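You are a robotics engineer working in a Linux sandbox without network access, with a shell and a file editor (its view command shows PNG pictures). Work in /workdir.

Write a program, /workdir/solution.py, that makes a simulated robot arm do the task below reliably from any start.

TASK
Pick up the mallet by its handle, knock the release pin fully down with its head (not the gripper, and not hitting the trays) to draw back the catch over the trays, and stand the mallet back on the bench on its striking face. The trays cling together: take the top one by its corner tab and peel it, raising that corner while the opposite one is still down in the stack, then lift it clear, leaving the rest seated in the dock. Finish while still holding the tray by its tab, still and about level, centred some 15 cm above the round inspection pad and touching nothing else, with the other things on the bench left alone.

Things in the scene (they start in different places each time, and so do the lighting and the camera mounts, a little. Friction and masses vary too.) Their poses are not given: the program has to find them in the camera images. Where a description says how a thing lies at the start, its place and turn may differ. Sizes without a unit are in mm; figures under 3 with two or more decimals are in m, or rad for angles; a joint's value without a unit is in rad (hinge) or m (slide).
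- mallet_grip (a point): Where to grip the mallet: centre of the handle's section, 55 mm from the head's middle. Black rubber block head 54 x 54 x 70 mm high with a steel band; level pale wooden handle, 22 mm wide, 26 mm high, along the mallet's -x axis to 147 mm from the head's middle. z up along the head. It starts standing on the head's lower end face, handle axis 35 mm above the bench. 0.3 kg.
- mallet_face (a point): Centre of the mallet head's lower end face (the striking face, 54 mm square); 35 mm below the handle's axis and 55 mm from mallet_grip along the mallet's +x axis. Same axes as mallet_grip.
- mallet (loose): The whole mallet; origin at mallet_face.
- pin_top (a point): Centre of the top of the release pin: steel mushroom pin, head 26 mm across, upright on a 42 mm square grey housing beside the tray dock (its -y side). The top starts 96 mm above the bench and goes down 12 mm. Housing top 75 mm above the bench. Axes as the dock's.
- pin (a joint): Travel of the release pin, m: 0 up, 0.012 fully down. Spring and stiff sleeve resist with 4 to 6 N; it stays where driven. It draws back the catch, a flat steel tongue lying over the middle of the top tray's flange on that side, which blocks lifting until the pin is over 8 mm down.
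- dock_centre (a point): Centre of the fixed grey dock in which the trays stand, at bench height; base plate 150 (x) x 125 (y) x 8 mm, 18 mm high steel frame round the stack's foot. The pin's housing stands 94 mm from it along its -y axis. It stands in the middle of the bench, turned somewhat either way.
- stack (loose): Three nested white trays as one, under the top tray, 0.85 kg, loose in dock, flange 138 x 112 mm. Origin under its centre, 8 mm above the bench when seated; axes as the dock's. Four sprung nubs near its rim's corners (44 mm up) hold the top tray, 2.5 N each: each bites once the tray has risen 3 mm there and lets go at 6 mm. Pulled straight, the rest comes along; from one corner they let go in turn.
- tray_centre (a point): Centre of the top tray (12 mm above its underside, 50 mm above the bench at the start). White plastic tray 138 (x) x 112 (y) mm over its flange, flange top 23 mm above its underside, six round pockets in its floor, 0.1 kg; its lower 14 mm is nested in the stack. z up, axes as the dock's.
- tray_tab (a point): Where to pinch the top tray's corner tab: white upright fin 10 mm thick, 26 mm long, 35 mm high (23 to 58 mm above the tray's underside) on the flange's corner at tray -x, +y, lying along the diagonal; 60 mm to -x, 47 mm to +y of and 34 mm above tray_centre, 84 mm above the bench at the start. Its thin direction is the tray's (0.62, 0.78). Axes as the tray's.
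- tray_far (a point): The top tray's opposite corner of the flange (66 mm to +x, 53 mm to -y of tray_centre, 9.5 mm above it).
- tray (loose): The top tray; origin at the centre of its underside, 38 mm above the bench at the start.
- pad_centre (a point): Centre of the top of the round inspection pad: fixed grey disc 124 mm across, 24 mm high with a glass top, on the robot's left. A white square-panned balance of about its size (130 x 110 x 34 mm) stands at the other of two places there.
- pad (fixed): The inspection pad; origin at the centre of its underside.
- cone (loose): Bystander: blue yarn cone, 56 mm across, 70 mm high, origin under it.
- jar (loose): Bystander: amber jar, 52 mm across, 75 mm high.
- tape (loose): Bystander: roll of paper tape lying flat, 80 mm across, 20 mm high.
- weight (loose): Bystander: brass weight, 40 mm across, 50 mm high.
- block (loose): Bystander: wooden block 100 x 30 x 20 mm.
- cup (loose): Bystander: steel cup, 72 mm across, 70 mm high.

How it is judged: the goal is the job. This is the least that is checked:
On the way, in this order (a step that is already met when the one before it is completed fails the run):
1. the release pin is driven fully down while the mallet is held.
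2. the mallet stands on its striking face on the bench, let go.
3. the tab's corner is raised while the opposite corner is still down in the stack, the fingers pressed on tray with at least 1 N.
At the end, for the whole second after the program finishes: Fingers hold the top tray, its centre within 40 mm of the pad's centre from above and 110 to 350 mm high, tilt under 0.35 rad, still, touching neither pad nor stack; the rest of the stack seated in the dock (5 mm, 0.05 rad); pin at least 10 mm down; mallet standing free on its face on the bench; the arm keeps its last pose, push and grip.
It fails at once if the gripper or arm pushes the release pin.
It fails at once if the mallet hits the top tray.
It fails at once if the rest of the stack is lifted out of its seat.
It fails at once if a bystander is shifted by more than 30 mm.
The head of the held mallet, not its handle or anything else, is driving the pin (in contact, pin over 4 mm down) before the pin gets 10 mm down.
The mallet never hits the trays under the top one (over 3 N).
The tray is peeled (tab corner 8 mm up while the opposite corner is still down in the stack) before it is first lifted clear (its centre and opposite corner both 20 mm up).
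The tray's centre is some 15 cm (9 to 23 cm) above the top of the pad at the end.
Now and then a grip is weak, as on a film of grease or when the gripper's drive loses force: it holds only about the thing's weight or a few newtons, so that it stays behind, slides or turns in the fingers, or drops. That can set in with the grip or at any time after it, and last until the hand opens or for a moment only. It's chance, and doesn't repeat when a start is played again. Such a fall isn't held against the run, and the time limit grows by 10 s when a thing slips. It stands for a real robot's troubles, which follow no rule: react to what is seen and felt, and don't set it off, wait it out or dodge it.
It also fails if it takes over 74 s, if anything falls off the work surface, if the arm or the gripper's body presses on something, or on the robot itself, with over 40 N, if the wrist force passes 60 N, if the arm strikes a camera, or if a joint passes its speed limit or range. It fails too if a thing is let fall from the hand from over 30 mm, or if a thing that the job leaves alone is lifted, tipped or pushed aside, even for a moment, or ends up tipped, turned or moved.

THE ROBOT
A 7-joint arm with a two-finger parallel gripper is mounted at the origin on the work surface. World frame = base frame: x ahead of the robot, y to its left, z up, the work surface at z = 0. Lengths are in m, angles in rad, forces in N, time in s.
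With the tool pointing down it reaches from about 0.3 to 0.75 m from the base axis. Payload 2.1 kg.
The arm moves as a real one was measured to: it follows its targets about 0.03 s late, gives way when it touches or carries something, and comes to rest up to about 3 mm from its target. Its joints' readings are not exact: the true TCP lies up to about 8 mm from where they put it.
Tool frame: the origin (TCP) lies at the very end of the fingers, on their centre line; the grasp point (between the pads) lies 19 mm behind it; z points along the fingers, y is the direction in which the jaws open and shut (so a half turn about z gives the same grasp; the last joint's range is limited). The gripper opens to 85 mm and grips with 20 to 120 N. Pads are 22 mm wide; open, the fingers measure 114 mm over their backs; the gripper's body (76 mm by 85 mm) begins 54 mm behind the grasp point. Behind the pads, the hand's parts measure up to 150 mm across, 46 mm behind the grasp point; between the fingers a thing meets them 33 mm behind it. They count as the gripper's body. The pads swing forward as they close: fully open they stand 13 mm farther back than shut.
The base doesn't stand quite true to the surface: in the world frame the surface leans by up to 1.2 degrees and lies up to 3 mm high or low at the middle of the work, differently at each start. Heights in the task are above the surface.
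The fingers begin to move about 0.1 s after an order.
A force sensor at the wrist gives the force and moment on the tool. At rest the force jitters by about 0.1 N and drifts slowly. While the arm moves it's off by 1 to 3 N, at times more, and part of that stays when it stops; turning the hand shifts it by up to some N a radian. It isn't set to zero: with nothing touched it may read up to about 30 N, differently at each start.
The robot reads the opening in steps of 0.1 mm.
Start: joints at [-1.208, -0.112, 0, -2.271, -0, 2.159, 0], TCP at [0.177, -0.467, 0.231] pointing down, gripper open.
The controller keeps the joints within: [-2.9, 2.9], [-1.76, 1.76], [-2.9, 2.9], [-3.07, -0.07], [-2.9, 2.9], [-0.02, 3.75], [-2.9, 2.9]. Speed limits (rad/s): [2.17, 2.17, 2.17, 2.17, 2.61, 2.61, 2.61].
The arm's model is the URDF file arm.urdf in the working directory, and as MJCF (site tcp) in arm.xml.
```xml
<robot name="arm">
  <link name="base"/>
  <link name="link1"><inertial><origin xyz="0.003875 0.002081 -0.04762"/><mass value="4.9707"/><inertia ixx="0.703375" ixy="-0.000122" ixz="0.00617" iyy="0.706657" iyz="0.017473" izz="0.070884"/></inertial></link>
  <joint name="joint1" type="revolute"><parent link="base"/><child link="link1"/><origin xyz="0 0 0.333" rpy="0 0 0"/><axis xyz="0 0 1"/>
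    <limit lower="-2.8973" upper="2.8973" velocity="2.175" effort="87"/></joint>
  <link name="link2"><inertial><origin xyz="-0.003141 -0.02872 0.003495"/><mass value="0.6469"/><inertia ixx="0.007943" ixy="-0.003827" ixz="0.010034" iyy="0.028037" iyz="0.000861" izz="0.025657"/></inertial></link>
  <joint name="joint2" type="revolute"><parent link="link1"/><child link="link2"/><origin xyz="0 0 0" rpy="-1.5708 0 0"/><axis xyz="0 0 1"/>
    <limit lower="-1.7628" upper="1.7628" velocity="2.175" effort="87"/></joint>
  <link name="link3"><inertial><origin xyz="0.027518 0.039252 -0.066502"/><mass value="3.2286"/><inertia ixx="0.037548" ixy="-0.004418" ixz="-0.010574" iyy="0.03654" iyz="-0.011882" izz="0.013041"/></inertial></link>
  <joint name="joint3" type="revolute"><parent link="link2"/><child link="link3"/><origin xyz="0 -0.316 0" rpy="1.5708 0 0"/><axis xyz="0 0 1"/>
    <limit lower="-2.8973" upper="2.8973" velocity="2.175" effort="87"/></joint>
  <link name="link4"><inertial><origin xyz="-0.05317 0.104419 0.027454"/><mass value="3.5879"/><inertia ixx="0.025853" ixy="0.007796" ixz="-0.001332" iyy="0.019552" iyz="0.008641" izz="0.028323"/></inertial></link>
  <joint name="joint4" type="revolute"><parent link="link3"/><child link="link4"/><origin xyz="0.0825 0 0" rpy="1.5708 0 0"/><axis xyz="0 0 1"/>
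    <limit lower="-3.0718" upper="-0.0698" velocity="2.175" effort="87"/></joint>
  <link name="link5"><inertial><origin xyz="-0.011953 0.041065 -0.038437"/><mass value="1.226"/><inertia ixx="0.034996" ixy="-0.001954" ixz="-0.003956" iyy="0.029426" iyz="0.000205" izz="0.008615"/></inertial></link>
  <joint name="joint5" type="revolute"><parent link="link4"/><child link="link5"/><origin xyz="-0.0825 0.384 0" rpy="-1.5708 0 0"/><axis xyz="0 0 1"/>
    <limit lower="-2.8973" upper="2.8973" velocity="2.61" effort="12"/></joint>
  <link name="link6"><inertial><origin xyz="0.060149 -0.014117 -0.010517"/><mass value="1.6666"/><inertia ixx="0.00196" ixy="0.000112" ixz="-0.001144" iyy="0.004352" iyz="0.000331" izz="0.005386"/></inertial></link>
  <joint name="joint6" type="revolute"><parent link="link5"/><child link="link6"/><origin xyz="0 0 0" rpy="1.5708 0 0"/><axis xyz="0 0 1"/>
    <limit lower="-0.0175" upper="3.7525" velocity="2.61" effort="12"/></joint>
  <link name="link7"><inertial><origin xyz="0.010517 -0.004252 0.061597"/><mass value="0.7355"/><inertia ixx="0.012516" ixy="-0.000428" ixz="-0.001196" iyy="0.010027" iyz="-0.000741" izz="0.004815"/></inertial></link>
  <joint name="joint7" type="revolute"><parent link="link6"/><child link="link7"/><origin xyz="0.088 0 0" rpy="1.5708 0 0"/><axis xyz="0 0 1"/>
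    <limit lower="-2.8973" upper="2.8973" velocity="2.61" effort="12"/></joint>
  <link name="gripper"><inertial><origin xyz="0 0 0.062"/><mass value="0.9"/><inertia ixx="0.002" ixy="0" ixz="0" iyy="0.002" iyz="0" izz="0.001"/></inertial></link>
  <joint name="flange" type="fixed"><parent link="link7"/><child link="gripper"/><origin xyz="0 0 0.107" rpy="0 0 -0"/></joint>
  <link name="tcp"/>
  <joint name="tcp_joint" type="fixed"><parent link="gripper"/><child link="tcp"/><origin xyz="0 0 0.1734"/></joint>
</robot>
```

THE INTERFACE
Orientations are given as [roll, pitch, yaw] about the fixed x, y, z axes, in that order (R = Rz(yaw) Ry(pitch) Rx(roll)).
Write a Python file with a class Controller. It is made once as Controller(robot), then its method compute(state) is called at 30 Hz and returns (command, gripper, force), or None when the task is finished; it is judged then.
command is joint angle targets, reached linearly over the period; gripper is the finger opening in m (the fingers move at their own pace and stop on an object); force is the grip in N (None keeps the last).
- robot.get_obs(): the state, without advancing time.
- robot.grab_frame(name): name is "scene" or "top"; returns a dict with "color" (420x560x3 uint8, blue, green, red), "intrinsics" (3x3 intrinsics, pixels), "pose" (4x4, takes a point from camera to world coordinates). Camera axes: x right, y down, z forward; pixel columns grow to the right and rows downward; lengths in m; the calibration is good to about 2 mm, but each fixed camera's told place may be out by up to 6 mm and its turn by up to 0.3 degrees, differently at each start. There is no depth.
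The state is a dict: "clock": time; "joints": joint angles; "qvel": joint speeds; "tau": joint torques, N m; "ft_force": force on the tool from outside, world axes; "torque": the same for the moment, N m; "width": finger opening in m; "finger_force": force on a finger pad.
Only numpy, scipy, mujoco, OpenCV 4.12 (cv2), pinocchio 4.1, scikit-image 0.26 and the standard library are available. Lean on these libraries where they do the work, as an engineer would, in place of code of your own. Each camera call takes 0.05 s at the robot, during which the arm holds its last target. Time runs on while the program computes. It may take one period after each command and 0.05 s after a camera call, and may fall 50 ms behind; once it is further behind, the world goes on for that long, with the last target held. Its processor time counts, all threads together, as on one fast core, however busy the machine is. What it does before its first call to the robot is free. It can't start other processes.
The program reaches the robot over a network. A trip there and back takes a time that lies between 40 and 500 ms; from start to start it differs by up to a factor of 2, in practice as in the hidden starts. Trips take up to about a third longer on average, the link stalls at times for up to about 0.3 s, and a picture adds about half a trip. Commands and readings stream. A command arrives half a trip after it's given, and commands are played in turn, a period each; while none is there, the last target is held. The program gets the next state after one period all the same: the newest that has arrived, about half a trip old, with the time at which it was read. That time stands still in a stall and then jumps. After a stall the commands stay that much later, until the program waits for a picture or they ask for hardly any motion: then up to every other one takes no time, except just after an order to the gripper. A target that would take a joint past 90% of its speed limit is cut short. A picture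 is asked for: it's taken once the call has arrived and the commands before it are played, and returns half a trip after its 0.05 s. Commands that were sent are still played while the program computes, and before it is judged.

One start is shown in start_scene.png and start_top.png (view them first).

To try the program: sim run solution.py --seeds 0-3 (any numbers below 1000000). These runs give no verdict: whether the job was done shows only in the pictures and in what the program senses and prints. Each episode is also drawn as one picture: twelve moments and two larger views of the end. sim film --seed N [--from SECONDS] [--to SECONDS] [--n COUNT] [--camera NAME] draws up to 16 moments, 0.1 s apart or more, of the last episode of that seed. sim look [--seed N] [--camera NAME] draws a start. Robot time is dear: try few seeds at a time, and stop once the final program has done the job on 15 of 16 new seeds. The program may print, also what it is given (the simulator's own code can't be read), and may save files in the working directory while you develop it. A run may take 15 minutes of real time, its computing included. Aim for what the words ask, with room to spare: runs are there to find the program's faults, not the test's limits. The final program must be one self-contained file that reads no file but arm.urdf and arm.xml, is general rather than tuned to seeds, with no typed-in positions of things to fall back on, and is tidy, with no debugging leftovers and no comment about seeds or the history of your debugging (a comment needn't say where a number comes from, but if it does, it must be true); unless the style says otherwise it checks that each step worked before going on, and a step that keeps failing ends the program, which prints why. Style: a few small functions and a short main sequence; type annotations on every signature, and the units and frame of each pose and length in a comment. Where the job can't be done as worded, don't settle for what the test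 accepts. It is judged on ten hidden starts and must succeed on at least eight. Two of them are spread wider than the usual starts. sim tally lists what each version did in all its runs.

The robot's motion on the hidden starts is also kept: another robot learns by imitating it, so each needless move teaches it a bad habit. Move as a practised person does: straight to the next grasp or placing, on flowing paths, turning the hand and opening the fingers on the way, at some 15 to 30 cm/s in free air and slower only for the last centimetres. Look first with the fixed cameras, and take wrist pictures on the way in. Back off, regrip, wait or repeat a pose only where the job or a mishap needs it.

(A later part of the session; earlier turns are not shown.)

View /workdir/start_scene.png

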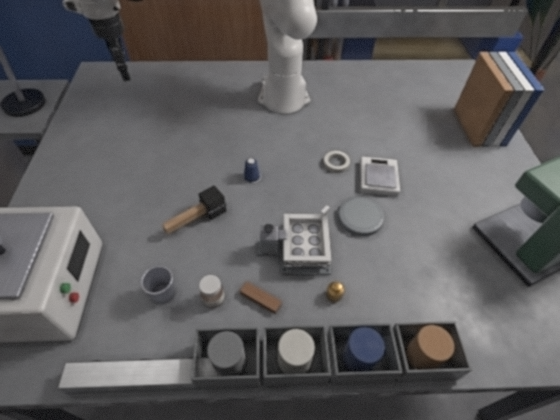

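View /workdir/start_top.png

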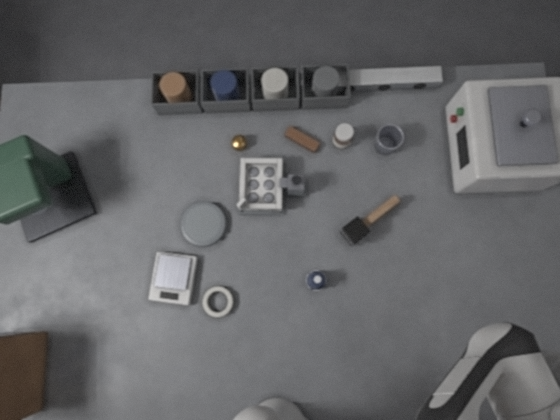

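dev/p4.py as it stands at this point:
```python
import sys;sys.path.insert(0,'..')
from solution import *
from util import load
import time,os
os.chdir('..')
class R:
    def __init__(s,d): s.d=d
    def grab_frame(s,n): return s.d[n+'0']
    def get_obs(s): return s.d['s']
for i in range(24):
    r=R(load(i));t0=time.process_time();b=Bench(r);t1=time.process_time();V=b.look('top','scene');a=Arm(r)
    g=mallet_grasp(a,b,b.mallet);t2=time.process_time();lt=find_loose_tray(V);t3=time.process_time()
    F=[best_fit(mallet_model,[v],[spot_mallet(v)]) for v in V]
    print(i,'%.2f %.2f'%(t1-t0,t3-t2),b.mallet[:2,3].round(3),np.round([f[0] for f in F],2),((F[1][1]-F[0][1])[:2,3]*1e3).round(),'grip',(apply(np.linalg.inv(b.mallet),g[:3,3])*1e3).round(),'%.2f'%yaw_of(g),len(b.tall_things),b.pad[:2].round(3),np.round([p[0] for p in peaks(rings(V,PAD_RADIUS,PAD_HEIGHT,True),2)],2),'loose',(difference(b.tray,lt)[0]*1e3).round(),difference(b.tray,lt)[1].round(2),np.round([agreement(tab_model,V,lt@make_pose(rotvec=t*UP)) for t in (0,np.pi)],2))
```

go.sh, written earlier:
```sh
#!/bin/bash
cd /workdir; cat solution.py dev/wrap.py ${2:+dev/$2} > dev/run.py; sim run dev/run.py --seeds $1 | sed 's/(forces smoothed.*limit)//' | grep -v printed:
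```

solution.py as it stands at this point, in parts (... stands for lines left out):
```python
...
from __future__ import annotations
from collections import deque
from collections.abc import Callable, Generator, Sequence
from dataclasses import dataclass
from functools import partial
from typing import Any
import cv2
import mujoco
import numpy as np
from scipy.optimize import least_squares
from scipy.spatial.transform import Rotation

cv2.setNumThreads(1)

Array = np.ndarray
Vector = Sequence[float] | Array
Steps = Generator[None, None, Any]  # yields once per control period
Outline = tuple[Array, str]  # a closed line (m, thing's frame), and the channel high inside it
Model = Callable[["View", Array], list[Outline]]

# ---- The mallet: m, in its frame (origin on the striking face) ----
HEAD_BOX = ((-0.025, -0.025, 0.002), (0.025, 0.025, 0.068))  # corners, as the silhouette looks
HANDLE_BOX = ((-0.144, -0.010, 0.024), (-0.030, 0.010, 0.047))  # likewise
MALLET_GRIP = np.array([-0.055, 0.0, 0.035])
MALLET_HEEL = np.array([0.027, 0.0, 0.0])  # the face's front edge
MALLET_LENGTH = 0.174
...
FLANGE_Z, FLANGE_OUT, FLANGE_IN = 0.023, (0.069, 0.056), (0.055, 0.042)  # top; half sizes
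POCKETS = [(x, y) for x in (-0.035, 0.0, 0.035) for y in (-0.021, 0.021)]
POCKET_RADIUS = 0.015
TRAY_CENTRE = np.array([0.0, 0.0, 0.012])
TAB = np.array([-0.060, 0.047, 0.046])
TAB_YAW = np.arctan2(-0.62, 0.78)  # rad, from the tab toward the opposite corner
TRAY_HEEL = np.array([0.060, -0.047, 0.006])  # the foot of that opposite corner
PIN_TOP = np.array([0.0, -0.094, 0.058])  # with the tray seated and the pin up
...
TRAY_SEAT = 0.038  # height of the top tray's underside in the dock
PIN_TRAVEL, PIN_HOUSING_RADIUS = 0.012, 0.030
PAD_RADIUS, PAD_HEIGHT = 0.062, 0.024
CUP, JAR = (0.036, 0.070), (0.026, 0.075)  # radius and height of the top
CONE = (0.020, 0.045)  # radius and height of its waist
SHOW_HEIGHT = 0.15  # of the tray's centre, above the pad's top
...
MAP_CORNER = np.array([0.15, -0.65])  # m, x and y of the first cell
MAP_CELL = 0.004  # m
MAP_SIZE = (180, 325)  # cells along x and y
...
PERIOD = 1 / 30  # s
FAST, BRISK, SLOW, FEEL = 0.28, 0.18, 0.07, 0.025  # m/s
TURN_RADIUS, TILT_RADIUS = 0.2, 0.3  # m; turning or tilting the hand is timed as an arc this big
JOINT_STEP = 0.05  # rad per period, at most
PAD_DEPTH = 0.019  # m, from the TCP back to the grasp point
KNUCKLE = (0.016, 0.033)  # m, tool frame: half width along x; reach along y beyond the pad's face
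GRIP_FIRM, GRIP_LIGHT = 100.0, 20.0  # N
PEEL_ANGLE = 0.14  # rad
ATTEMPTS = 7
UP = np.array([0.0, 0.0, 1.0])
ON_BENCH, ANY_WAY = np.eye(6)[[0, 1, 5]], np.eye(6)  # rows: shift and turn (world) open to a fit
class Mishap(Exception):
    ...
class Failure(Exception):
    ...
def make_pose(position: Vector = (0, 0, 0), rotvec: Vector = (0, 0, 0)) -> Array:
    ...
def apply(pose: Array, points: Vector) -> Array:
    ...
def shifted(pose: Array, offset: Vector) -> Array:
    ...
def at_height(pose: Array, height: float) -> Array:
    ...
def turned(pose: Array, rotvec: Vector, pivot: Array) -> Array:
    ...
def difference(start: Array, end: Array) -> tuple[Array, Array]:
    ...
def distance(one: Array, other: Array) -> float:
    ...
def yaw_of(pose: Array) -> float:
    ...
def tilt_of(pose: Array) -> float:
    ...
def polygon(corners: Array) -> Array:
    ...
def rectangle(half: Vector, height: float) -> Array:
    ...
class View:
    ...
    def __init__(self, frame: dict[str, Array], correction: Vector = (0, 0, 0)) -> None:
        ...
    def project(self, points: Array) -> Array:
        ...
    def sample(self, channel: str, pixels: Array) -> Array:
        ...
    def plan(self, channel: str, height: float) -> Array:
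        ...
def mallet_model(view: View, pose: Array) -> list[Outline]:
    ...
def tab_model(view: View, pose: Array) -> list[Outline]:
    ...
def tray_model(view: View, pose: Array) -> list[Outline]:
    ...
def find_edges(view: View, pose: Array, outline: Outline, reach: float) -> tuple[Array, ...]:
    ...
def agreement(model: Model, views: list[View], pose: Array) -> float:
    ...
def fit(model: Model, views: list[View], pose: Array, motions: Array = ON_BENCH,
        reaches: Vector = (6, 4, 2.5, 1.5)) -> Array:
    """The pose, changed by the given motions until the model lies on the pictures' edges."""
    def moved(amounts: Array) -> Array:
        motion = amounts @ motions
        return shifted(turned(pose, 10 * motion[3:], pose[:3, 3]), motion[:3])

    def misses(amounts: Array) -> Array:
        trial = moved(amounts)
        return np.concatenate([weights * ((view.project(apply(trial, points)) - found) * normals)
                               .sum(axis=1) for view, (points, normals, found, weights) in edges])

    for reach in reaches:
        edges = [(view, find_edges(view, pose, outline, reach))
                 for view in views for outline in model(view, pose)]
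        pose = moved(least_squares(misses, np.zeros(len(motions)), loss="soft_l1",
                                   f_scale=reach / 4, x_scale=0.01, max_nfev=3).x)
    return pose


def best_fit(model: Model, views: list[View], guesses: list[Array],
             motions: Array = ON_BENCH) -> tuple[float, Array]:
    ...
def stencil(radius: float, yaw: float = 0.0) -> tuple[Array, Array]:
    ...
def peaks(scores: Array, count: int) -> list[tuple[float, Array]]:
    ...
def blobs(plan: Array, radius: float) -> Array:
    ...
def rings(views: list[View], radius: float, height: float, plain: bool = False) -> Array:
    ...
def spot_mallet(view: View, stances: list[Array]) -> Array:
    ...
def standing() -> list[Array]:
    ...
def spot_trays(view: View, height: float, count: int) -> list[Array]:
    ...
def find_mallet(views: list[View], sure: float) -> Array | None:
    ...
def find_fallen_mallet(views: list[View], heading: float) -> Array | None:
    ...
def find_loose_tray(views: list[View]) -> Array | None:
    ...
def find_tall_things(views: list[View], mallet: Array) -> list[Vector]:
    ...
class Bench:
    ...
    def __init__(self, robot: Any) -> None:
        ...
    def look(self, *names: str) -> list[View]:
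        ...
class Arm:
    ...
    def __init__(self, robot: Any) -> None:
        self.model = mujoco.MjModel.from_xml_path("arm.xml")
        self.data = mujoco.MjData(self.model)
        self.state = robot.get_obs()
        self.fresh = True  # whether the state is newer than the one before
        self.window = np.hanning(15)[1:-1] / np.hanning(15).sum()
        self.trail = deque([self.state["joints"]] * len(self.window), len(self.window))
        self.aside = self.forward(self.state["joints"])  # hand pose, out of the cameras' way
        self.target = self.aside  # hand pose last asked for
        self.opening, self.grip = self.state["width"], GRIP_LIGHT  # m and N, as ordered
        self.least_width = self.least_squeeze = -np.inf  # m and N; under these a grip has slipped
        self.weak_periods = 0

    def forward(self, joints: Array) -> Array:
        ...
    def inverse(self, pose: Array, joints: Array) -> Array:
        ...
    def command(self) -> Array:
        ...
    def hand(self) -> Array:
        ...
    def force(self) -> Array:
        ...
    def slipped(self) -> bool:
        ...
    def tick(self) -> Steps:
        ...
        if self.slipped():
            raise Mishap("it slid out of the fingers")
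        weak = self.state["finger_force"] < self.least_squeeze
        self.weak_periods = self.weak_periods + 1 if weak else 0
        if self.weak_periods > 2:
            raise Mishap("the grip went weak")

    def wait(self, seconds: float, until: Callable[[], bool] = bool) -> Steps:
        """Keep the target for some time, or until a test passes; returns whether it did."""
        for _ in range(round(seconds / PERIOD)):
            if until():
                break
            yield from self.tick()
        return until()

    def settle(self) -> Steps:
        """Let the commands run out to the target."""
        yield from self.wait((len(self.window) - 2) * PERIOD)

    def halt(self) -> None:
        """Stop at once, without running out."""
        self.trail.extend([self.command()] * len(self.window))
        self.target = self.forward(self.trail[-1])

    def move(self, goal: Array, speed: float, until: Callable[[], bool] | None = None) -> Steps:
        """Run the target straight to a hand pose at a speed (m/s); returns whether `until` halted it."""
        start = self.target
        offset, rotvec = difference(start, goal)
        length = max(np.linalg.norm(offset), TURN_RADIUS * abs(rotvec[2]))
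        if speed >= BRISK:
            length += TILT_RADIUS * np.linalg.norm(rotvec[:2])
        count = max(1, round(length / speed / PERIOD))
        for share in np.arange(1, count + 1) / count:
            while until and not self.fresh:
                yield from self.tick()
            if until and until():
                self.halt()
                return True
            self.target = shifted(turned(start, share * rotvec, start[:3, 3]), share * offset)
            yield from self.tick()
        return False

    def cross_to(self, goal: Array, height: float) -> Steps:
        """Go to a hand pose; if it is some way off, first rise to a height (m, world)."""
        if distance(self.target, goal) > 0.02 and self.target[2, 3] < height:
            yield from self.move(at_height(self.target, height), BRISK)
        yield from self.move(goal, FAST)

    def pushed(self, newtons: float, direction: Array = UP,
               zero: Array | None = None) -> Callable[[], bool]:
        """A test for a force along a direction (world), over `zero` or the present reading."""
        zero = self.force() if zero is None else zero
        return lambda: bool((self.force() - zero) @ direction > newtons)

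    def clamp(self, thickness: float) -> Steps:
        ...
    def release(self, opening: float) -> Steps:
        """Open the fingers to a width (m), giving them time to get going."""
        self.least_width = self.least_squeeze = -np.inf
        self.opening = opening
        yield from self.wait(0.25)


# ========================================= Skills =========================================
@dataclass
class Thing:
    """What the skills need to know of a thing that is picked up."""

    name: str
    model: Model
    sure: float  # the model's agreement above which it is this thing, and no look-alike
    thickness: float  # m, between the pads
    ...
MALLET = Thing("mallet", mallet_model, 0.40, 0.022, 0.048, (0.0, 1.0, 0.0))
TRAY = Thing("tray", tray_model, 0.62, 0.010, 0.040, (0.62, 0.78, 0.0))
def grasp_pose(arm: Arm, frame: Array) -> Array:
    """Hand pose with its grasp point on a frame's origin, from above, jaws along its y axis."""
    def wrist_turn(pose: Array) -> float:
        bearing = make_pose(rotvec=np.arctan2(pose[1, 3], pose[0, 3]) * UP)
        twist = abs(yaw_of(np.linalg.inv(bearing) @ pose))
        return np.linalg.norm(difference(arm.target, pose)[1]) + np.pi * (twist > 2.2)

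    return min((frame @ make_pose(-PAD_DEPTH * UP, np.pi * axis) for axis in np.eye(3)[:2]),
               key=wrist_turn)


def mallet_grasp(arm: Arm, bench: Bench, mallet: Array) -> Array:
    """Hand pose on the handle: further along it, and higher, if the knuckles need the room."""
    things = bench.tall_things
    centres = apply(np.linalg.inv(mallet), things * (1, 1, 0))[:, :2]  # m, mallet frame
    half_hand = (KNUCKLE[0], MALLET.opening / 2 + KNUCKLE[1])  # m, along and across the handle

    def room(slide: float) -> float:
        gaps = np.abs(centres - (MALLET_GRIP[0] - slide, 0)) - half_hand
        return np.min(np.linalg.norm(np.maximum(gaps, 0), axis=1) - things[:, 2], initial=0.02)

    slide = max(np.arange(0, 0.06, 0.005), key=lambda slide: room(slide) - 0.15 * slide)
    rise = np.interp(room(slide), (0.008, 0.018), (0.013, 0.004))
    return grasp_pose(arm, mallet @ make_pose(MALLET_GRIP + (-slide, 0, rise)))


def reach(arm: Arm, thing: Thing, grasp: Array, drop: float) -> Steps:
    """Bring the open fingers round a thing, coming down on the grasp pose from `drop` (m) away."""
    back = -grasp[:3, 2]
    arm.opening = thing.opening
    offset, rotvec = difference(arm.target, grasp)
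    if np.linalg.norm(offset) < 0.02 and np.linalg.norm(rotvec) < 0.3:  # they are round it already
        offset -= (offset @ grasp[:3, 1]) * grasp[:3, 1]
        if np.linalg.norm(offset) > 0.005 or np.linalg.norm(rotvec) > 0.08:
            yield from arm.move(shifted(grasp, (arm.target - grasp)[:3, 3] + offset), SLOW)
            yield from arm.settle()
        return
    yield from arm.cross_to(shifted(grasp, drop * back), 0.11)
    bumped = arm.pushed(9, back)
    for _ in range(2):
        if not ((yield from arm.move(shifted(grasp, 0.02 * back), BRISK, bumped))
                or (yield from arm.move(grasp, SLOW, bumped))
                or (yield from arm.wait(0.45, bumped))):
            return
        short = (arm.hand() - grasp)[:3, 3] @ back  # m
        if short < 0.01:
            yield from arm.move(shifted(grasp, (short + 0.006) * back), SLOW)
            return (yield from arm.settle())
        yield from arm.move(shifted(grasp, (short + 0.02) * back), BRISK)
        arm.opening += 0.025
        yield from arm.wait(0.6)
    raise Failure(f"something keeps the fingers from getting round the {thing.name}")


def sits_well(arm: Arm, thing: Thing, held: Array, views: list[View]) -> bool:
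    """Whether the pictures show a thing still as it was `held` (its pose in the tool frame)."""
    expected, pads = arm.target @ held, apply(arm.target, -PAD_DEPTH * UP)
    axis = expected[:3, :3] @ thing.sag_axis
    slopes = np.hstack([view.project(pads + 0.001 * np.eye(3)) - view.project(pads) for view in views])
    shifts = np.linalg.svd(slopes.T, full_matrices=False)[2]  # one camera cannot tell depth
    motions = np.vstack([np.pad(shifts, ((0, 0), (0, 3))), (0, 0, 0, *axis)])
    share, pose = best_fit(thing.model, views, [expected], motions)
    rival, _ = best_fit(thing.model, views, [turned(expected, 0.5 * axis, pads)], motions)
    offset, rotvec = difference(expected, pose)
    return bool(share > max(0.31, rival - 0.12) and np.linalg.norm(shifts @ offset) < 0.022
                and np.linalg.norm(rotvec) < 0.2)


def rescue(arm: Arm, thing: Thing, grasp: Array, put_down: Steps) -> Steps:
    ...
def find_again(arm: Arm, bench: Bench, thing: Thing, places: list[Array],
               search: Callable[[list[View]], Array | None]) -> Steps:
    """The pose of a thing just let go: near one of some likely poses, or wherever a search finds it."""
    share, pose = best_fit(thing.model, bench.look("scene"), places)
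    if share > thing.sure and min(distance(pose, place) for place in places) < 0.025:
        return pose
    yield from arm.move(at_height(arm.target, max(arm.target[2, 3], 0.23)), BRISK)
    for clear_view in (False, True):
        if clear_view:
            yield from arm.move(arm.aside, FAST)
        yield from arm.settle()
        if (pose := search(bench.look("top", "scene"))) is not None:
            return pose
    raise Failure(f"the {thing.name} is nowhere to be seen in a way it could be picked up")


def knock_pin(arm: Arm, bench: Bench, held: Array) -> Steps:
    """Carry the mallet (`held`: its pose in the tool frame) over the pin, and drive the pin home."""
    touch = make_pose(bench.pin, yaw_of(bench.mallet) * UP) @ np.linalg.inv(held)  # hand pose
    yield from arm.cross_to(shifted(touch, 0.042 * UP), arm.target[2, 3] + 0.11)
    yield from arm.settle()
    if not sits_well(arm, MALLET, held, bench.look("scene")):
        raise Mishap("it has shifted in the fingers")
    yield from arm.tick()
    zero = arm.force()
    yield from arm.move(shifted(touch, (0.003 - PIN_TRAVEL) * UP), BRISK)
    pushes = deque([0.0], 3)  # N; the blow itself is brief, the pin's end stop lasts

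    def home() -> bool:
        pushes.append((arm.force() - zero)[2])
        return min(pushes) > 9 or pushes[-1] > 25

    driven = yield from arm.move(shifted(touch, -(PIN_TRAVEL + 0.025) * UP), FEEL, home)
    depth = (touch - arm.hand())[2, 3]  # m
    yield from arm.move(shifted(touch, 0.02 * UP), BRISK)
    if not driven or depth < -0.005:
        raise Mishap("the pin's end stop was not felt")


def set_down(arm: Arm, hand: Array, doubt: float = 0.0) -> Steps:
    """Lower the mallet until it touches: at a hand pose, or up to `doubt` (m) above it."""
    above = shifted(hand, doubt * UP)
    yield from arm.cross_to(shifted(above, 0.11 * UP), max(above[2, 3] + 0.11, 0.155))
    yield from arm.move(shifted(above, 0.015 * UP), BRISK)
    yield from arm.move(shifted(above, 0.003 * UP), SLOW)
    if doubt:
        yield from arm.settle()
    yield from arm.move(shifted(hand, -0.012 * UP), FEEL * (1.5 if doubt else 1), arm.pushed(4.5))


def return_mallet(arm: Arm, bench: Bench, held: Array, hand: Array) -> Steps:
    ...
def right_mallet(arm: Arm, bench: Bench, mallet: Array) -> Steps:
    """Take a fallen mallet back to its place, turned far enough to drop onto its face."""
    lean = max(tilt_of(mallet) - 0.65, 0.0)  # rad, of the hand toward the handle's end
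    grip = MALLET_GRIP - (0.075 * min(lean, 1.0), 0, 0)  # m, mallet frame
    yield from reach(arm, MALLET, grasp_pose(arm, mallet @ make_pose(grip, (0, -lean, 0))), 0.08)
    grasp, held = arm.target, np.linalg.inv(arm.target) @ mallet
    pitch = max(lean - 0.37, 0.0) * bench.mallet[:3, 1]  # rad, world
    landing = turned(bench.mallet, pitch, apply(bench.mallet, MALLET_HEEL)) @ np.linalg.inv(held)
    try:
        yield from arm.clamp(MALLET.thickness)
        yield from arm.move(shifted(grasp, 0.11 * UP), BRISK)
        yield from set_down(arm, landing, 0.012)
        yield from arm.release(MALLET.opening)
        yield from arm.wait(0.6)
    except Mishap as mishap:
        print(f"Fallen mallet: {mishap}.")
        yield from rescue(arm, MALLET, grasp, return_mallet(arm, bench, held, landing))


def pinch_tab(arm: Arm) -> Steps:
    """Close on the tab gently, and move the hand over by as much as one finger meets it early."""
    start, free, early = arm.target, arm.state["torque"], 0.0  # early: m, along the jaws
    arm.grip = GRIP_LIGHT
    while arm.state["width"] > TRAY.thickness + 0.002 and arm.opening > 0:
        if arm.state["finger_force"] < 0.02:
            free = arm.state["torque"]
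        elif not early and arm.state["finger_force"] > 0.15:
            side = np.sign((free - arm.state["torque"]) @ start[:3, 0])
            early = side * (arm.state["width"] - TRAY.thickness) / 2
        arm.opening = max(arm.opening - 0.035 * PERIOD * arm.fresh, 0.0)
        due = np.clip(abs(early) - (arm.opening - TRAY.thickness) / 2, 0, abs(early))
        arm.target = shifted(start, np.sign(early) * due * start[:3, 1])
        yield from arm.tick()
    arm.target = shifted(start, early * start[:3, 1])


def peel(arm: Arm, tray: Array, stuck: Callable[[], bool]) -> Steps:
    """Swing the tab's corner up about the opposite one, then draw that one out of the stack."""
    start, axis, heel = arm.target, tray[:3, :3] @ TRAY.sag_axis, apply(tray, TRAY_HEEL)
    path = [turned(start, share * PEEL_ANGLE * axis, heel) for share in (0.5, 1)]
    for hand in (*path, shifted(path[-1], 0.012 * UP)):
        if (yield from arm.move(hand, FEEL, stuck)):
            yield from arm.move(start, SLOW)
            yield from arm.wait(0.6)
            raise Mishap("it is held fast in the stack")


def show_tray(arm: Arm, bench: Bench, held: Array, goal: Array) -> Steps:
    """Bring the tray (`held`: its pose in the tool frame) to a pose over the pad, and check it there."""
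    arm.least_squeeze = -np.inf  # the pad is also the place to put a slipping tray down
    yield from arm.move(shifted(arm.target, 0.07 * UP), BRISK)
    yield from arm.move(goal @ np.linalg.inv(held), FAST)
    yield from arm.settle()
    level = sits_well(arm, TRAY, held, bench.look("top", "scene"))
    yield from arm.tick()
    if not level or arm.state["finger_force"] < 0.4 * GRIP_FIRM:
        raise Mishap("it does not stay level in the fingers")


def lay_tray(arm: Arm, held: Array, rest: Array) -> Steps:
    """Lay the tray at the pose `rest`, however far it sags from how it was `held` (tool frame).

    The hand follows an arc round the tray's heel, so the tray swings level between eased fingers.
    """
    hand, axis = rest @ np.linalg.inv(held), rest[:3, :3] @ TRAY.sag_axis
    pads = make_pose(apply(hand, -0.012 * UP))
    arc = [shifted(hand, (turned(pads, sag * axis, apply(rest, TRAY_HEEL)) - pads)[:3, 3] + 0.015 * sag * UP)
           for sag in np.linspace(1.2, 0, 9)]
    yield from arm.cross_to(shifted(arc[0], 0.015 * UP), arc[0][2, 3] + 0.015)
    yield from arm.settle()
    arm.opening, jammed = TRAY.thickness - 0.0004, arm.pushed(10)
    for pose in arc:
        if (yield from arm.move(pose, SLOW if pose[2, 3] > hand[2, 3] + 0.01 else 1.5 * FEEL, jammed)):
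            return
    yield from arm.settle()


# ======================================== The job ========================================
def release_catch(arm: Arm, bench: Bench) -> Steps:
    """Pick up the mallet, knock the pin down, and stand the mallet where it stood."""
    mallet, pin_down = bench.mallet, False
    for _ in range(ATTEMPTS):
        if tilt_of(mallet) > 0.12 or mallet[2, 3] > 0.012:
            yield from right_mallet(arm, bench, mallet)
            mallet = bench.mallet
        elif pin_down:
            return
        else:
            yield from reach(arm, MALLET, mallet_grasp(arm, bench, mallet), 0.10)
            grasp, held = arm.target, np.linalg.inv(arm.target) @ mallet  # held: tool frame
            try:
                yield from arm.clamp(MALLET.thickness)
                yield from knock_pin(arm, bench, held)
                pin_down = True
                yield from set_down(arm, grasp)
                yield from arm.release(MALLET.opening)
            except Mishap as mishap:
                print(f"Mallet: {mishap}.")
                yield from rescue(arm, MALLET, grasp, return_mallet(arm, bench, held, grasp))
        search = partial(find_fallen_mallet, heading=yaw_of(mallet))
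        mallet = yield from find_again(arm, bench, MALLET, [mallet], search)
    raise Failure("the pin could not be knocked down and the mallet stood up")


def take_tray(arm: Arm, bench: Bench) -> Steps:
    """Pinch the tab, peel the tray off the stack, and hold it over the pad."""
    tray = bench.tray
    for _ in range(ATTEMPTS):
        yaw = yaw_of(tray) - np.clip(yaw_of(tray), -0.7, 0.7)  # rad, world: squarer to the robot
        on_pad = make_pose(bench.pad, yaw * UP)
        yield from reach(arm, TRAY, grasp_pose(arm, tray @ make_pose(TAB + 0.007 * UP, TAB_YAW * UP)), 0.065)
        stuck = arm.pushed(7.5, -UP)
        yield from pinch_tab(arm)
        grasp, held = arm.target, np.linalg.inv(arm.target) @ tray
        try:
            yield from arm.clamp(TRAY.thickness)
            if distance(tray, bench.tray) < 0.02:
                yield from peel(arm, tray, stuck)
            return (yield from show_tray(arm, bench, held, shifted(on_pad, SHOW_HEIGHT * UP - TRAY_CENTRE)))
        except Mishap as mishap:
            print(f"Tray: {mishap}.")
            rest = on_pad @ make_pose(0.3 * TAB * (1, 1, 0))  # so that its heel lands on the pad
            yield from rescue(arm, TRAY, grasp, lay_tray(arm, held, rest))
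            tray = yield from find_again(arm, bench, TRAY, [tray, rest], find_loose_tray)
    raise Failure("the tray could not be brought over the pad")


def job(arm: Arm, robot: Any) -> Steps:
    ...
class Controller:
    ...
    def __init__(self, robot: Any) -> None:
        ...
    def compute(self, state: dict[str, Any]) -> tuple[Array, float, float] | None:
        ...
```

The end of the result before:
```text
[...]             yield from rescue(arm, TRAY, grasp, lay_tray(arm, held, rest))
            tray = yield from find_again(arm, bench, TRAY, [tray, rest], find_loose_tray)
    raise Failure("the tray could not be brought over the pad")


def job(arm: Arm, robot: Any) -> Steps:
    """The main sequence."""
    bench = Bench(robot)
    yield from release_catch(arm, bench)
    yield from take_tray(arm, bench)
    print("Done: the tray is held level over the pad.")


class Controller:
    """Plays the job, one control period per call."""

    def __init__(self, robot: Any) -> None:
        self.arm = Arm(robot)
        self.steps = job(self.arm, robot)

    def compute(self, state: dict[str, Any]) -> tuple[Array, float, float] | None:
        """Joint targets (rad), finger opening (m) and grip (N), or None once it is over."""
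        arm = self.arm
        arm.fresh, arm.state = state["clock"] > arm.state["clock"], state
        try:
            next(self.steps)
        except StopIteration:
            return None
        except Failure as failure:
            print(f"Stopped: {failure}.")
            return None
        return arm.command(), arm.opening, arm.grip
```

```bash
cd /workdir; python - <<'E'
exec(open('dev/ed.py').read())
rep('''    def wait(self, seconds: float, until: Callable[[], bool] = bool) -> Steps:
        """Keep the target for some time, or until a test passes; returns whether it did."""
        for _ in range(round(seconds / PERIOD)):
            if until():
                break
            yield from self.tick()
        return until()
''','''    def wait(self, seconds: float, until: Test | None = None) -> Steps:
        """Keep the target for some time, or until a test passes; returns whether it did."""
        for _ in range(round(seconds / PERIOD)):
            if until and until():
                return True
            yield from self.tick()
        return False
''')
s=s.replace('Callable[[], bool]','Test')
rep('Outline = tuple','Test = Callable[[], bool]  # a condition on the newest readings\nOutline = tuple')
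rep('''Run the target straight to a hand pose at a speed (m/s); returns whether `until` halted it.''','''Run the target straight to a hand pose at a speed (m/s); True if `until` halted it.''')
rep('''            while until and not self.fresh:
''','''            while until and not self.fresh:  # do not feel ahead while the link stalls
''')
between('    def pushed','    def clamp','''    def pushed(self, newtons: float, direction: Array = UP) -> Test:
        """A test for a force along a direction (world), over and above the present reading."""
        zero = self.force()
        return lambda: bool((self.force() - zero) @ direction > newtons)

''')
rep('@dataclass\n','@dataclass(frozen=True)\n')
rep('''        self.weak_periods = 0
''','''        self.weak_periods = 0  # how long the squeeze has been too weak
''')
rep('''on a frame's origin, from above, jaws along its y axis."""
    def wrist_turn(pose: Array) -> float:
''','''on a pose's origin, from its +z side, jaws along its y."""
    def wrist_turn(pose: Array) -> float:
        """The turn (rad) to a hand pose, with a penalty near the last joint's limit."""
''')
rep('''    def room(slide: float) -> float:
''','''    def room(slide: float) -> float:
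        """The gap (m, up to 0.02) left with the grip slid some way (m) toward the handle's end."""
''')
rep("rise = np.interp(room(slide), (0.008, 0.018), (0.013, 0.004))","rise = np.interp(room(slide), (0.008, 0.018), (0.013, 0.004))  # m, over the handle's axis")
rep("back = -grasp[:3, 2]\n","back = -grasp[:3, 2]  # unit vector, world\n")
rep('''        if short < 0.01:
''','''        if short < 0.01:  # the fingertips have met the bench or the flange: grip a little higher
''')
rep("@ back  # m\n","@ back  # m, still to go\n")
rep('''    expected, pads = arm.target @ held, apply(arm.target, -PAD_DEPTH * UP)
    axis = expected[:3, :3] @ thing.sag_axis
    slopes = np.hstack([view.project(pads + 0.001 * np.eye(3)) - view.project(pads) for view in views])
''','''    expected, pads = arm.target @ held, apply(arm.target, -PAD_DEPTH * UP)  # pose; m, world
    axis, nudged = expected[:3, :3] @ thing.sag_axis, pads + 0.001 * np.eye(3)
    slopes = np.hstack([view.project(nudged) - view.project(pads) for view in views])
''')
rep('The pose of a thing just let go: near one of some likely poses, or wherever a search finds it.','The pose of a thing just let go: near one of some likely poses, or else searched for.')
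rep('Carry the mallet (`held`: its pose in the tool frame) over the pin, and drive the pin home.','Carry the mallet (`held`: its pose in the tool frame) to the pin, and drive that home.')
rep('''    def home() -> bool:
''','''    def home() -> bool:
        """Whether the pin has met its end stop."""
''')
rep('''    driven = yield from arm.move(shifted(touch, -(PIN_TRAVEL + 0.025) * UP), FEEL, home)
    depth = (touch - arm.hand())[2, 3]  # m
''','''    driven = ((yield from arm.move(shifted(touch, -(PIN_TRAVEL + 0.02) * UP), FEEL, home))
              or (yield from arm.wait(0.5, home)))
    depth = (touch - arm.hand())[2, 3]  # m, of the face below where the pin's top was expected
''')
rep("@ np.linalg.inv(held)  # hand pose\n","@ np.linalg.inv(held)  # hand pose\n")
rep('''    above = shifted(hand, doubt * UP)
''','''    above = shifted(hand, doubt * UP)  # hand pose at the first possible touch
''')
rep('''    grasp, held = arm.target, np.linalg.inv(arm.target) @ mallet
    pitch = max(lean - 0.37, 0.0) * bench.mallet[:3, 1]  # rad, world
    landing = turned(bench.mallet, pitch, apply(bench.mallet, MALLET_HEEL)) @ np.linalg.inv(held)
''','''    grasp, held = arm.target, np.linalg.inv(arm.target) @ mallet  # poses: world, tool frame
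    pitch = max(lean - 0.37, 0.0) * bench.mallet[:3, 1]  # rad, world
    on_heel = turned(bench.mallet, pitch, apply(bench.mallet, MALLET_HEEL))  # mallet pose
    landing = on_heel @ np.linalg.inv(held)  # hand pose
''')
rep('''    start, free, early = arm.target, arm.state["torque"], 0.0  # early: m, along the jaws
''','''    start, free = arm.target, arm.state["torque"]  # hand pose; N m, world, with nothing touched
    early = 0.0  # m, of the tab from the middle of the jaws, along the tool's y
''')
rep('''    start, axis, heel = arm.target, tray[:3, :3] @ TRAY.sag_axis, apply(tray, TRAY_HEEL)
    path = [turned(start, share * PEEL_ANGLE * axis, heel) for share in (0.5, 1)]
''','''    start, axis, heel = arm.target, tray[:3, :3] @ TRAY.sag_axis, apply(tray, TRAY_HEEL)  # world
    path = [turned(start, share * PEEL_ANGLE * axis, heel) for share in (0.5, 1)]  # hand poses
''')
between('def show_tray','    arm.least_squeeze = -np.inf  # the pad','''def show_tray(arm: Arm, bench: Bench, held: Array, on_pad: Array) -> Steps:
    """Hold the tray (`held`: its pose in the tool frame) above the pose `on_pad`, and check it."""
    goal = shifted(on_pad, SHOW_HEIGHT * UP - TRAY_CENTRE)  # tray pose
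''')
between('def lay_tray','# ======================================== The job','''def lay_tray(arm: Arm, held: Array, rest: Array) -> Steps:
    """Lay the tray at the pose `rest`, however far it sags from how it was `held` (tool frame).

    The hand follows an arc round the tray's heel, so the tray swings level between eased fingers.
    """
    hand, axis = rest @ np.linalg.inv(held), rest[:3, :3] @ TRAY.sag_axis  # hand pose; world
    pinch, heel = apply(rest, TAB), apply(rest, TRAY_HEEL)  # m, world
    arc = [shifted(hand, apply(make_pose(heel, sag * axis), pinch - heel) - pinch + 0.02 * sag * UP)
           for sag in np.linspace(1.2, 0, 9)]  # hand poses
    yield from arm.cross_to(shifted(arc[0], 0.015 * UP), arc[0][2, 3] + 0.015)
    yield from arm.settle()
    arm.opening, jammed = TRAY.thickness - 0.0004, arm.pushed(10)
    for pose in arc:
        if (yield from arm.move(pose, 1.5 * FEEL if pose is arc[-1] else SLOW, jammed)):
            return
    yield from arm.settle()


''')
rep("@ mallet  # held: tool frame","@ mallet  # poses: world, tool frame")
rep("mallet, pin_down = bench.mallet, False\n","mallet, pin_down = bench.mallet, False  # its pose, as last seen\n")
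rep('''    tray = bench.tray
''','''    tray = bench.tray  # its pose, as last seen
''')
rep('''        on_pad = make_pose(bench.pad, yaw * UP)
        yield from reach(arm, TRAY, grasp_pose(arm, tray @ make_pose(TAB + 0.007 * UP, TAB_YAW * UP)), 0.065)
''','''        on_pad = make_pose(bench.pad, yaw * UP)  # tray pose
        tab = tray @ make_pose(TAB + 0.007 * UP, TAB_YAW * UP)  # pose; raised, to clear the flange
        yield from reach(arm, TRAY, grasp_pose(arm, tab), 0.065)
''')
rep("np.linalg.inv(arm.target) @ tray\n","np.linalg.inv(arm.target) @ tray  # poses: world, tool frame\n")
rep("held, shifted(on_pad, SHOW_HEIGHT * UP - TRAY_CENTRE)))","held, on_pad))")
rep("# so that its heel lands on the pad","# tray pose, heel well on the pad")
rep('''    def moved(amounts: Array) -> Array:
''','''    def moved(amounts: Array) -> Array:
        """The pose after some of each motion: m for a shift, tens of rad for a turn."""
''')
rep('''    def misses(amounts: Array) -> Array:
''','''    def misses(amounts: Array) -> Array:
        """Weighted distances (pixels) from the moved model to the edges found."""
''')
save()
E
awk 'length>100{print FILENAME": "FNR": "length}' solution.py; wc -l solution.py; sed -n '1,75p' solution.py; cd dev; python p4.py | cut -c1-110 | head -8; . mk.sh; ./go.sh 21 injC.py
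```

```text
864 solution.py
"""Knock the release pin down with the mallet, then peel the top tray and show it over the pad.

Units are m, rad, N and s. A pose is a 4x4 matrix that takes points from a thing's own frame
to the world (robot base) frame, unless its comment says otherwise. The hand's pose is the TCP's.
"""
from __future__ import annotations

from collections import deque
from collections.abc import Callable, Generator, Sequence
from dataclasses import dataclass
from functools import partial
from typing import Any

import cv2
import mujoco
import numpy as np
from scipy.optimize import least_squares
from scipy.spatial.transform import Rotation

cv2.setNumThreads(1)

Array = np.ndarray
Vector = Sequence[float] | Array
Steps = Generator[None, None, Any]  # yields once per control period
Test = Callable[[], bool]  # a condition on the newest readings
Outline = tuple[Array, str]  # a closed line (m, thing's frame), and the channel high inside it
Model = Callable[["View", Array], list[Outline]]

# ---- The mallet: m, in its frame (origin on the striking face) ----
HEAD_BOX = ((-0.025, -0.025, 0.002), (0.025, 0.025, 0.068))  # corners, as the silhouette looks
HANDLE_BOX = ((-0.144, -0.010, 0.024), (-0.030, 0.010, 0.047))  # likewise
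MALLET_GRIP = np.array([-0.055, 0.0, 0.035])
MALLET_HEEL = np.array([0.027, 0.0, 0.0])  # the face's front edge
MALLET_LENGTH = 0.174

# ---- The tray: m, in its frame (origin on its underside) ----
FLANGE_Z, FLANGE_OUT, FLANGE_IN = 0.023, (0.069, 0.056), (0.055, 0.042)  # top; half sizes
POCKETS = [(x, y) for x in (-0.035, 0.0, 0.035) for y in (-0.021, 0.021)]
POCKET_RADIUS = 0.015
TRAY_CENTRE = np.array([0.0, 0.0, 0.012])
TAB = np.array([-0.060, 0.047, 0.046])
TAB_YAW = np.arctan2(-0.62, 0.78)  # rad, from the tab toward the opposite corner
TRAY_HEEL = np.array([0.060, -0.047, 0.006])  # the foot of that opposite corner
PIN_TOP = np.array([0.0, -0.094, 0.058])  # with the tray seated and the pin up

# ---- Other sizes: m; heights are above the bench ----
TRAY_SEAT = 0.038  # height of the top tray's underside in the dock
PIN_TRAVEL, PIN_HOUSING_RADIUS = 0.012, 0.030
PAD_RADIUS, PAD_HEIGHT = 0.062, 0.024
CUP, JAR = (0.036, 0.070), (0.026, 0.075)  # radius and height of the top
CONE = (0.020, 0.045)  # radius and height of its waist
SHOW_HEIGHT = 0.15  # of the tray's centre, above the pad's top

# ---- The map searched in the pictures: the bench within the arm's reach, world frame ----
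MAP_CORNER = np.array([0.15, -0.65])  # m, x and y of the first cell
MAP_CELL = 0.004  # m
MAP_SIZE = (180, 325)  # cells along x and y

# ---- The robot ----
PERIOD = 1 / 30  # s
FAST, BRISK, SLOW, FEEL = 0.28, 0.18, 0.07, 0.025  # m/s
TURN_RADIUS, TILT_RADIUS = 0.2, 0.3  # m; turning or tilting the hand is timed as an arc this big
JOINT_STEP = 0.05  # rad per period, at most
PAD_DEPTH = 0.019  # m, from the TCP back to the grasp point
KNUCKLE = (0.016, 0.033)  # m, tool frame: half width along x; reach along y beyond the pad's face
GRIP_FIRM, GRIP_LIGHT = 100.0, 20.0  # N
PEEL_ANGLE = 0.14  # rad
ATTEMPTS = 7

UP = np.array([0.0, 0.0, 1.0])
ON_BENCH, ANY_WAY = np.eye(6)[[0, 1, 5]], np.eye(6)  # rows: shift and turn (world) open to a fit


class Mishap(Exception):
    """A step went wrong, and may be tried again."""
seed 21: ran (28.8 s, 0.23 s of it while the program computed)
  peaks : {'wrist_N': 22.2, 'joint_speed': 0.48}
      see mallet 5.3 True | 0.64 d7 r0.04 | 0.29 d38 r0.47
      again mallet 9.1 [-4.2  1.6  0. ] [ 0.     0.    -0.041] share 0.56
      inject at 15.82
      see tray 17.3 False | 0.54 d30 r0.46 | 0.75 d68 r0.70
    Tray: it does not stay level in the fingers.
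      again tray 23.5 [169.8 355.7 -14. ] [0.    0.    0.663] share 0.96
      see tray 26.4 True | 0.76 d5 r0.02 | 0.48 d14 r0.23
    Done: the tray is held level over the pad.
    /workdir/dev/data/log_39232224.pkl
seed 21 drawn, picture: /workdir/pics/film_64_21.png
1 run
Traceback (most recent call last):
  File "/workdir/dev/p4.py", line 13, in <module>
    F=[best_fit(mallet_model,[v],[spot_mallet(v)]) for v in V]
                                  ~~~~~~~~~~~^^^
TypeError: spot_mallet() missing 1 required positional argument: 'stances'
```

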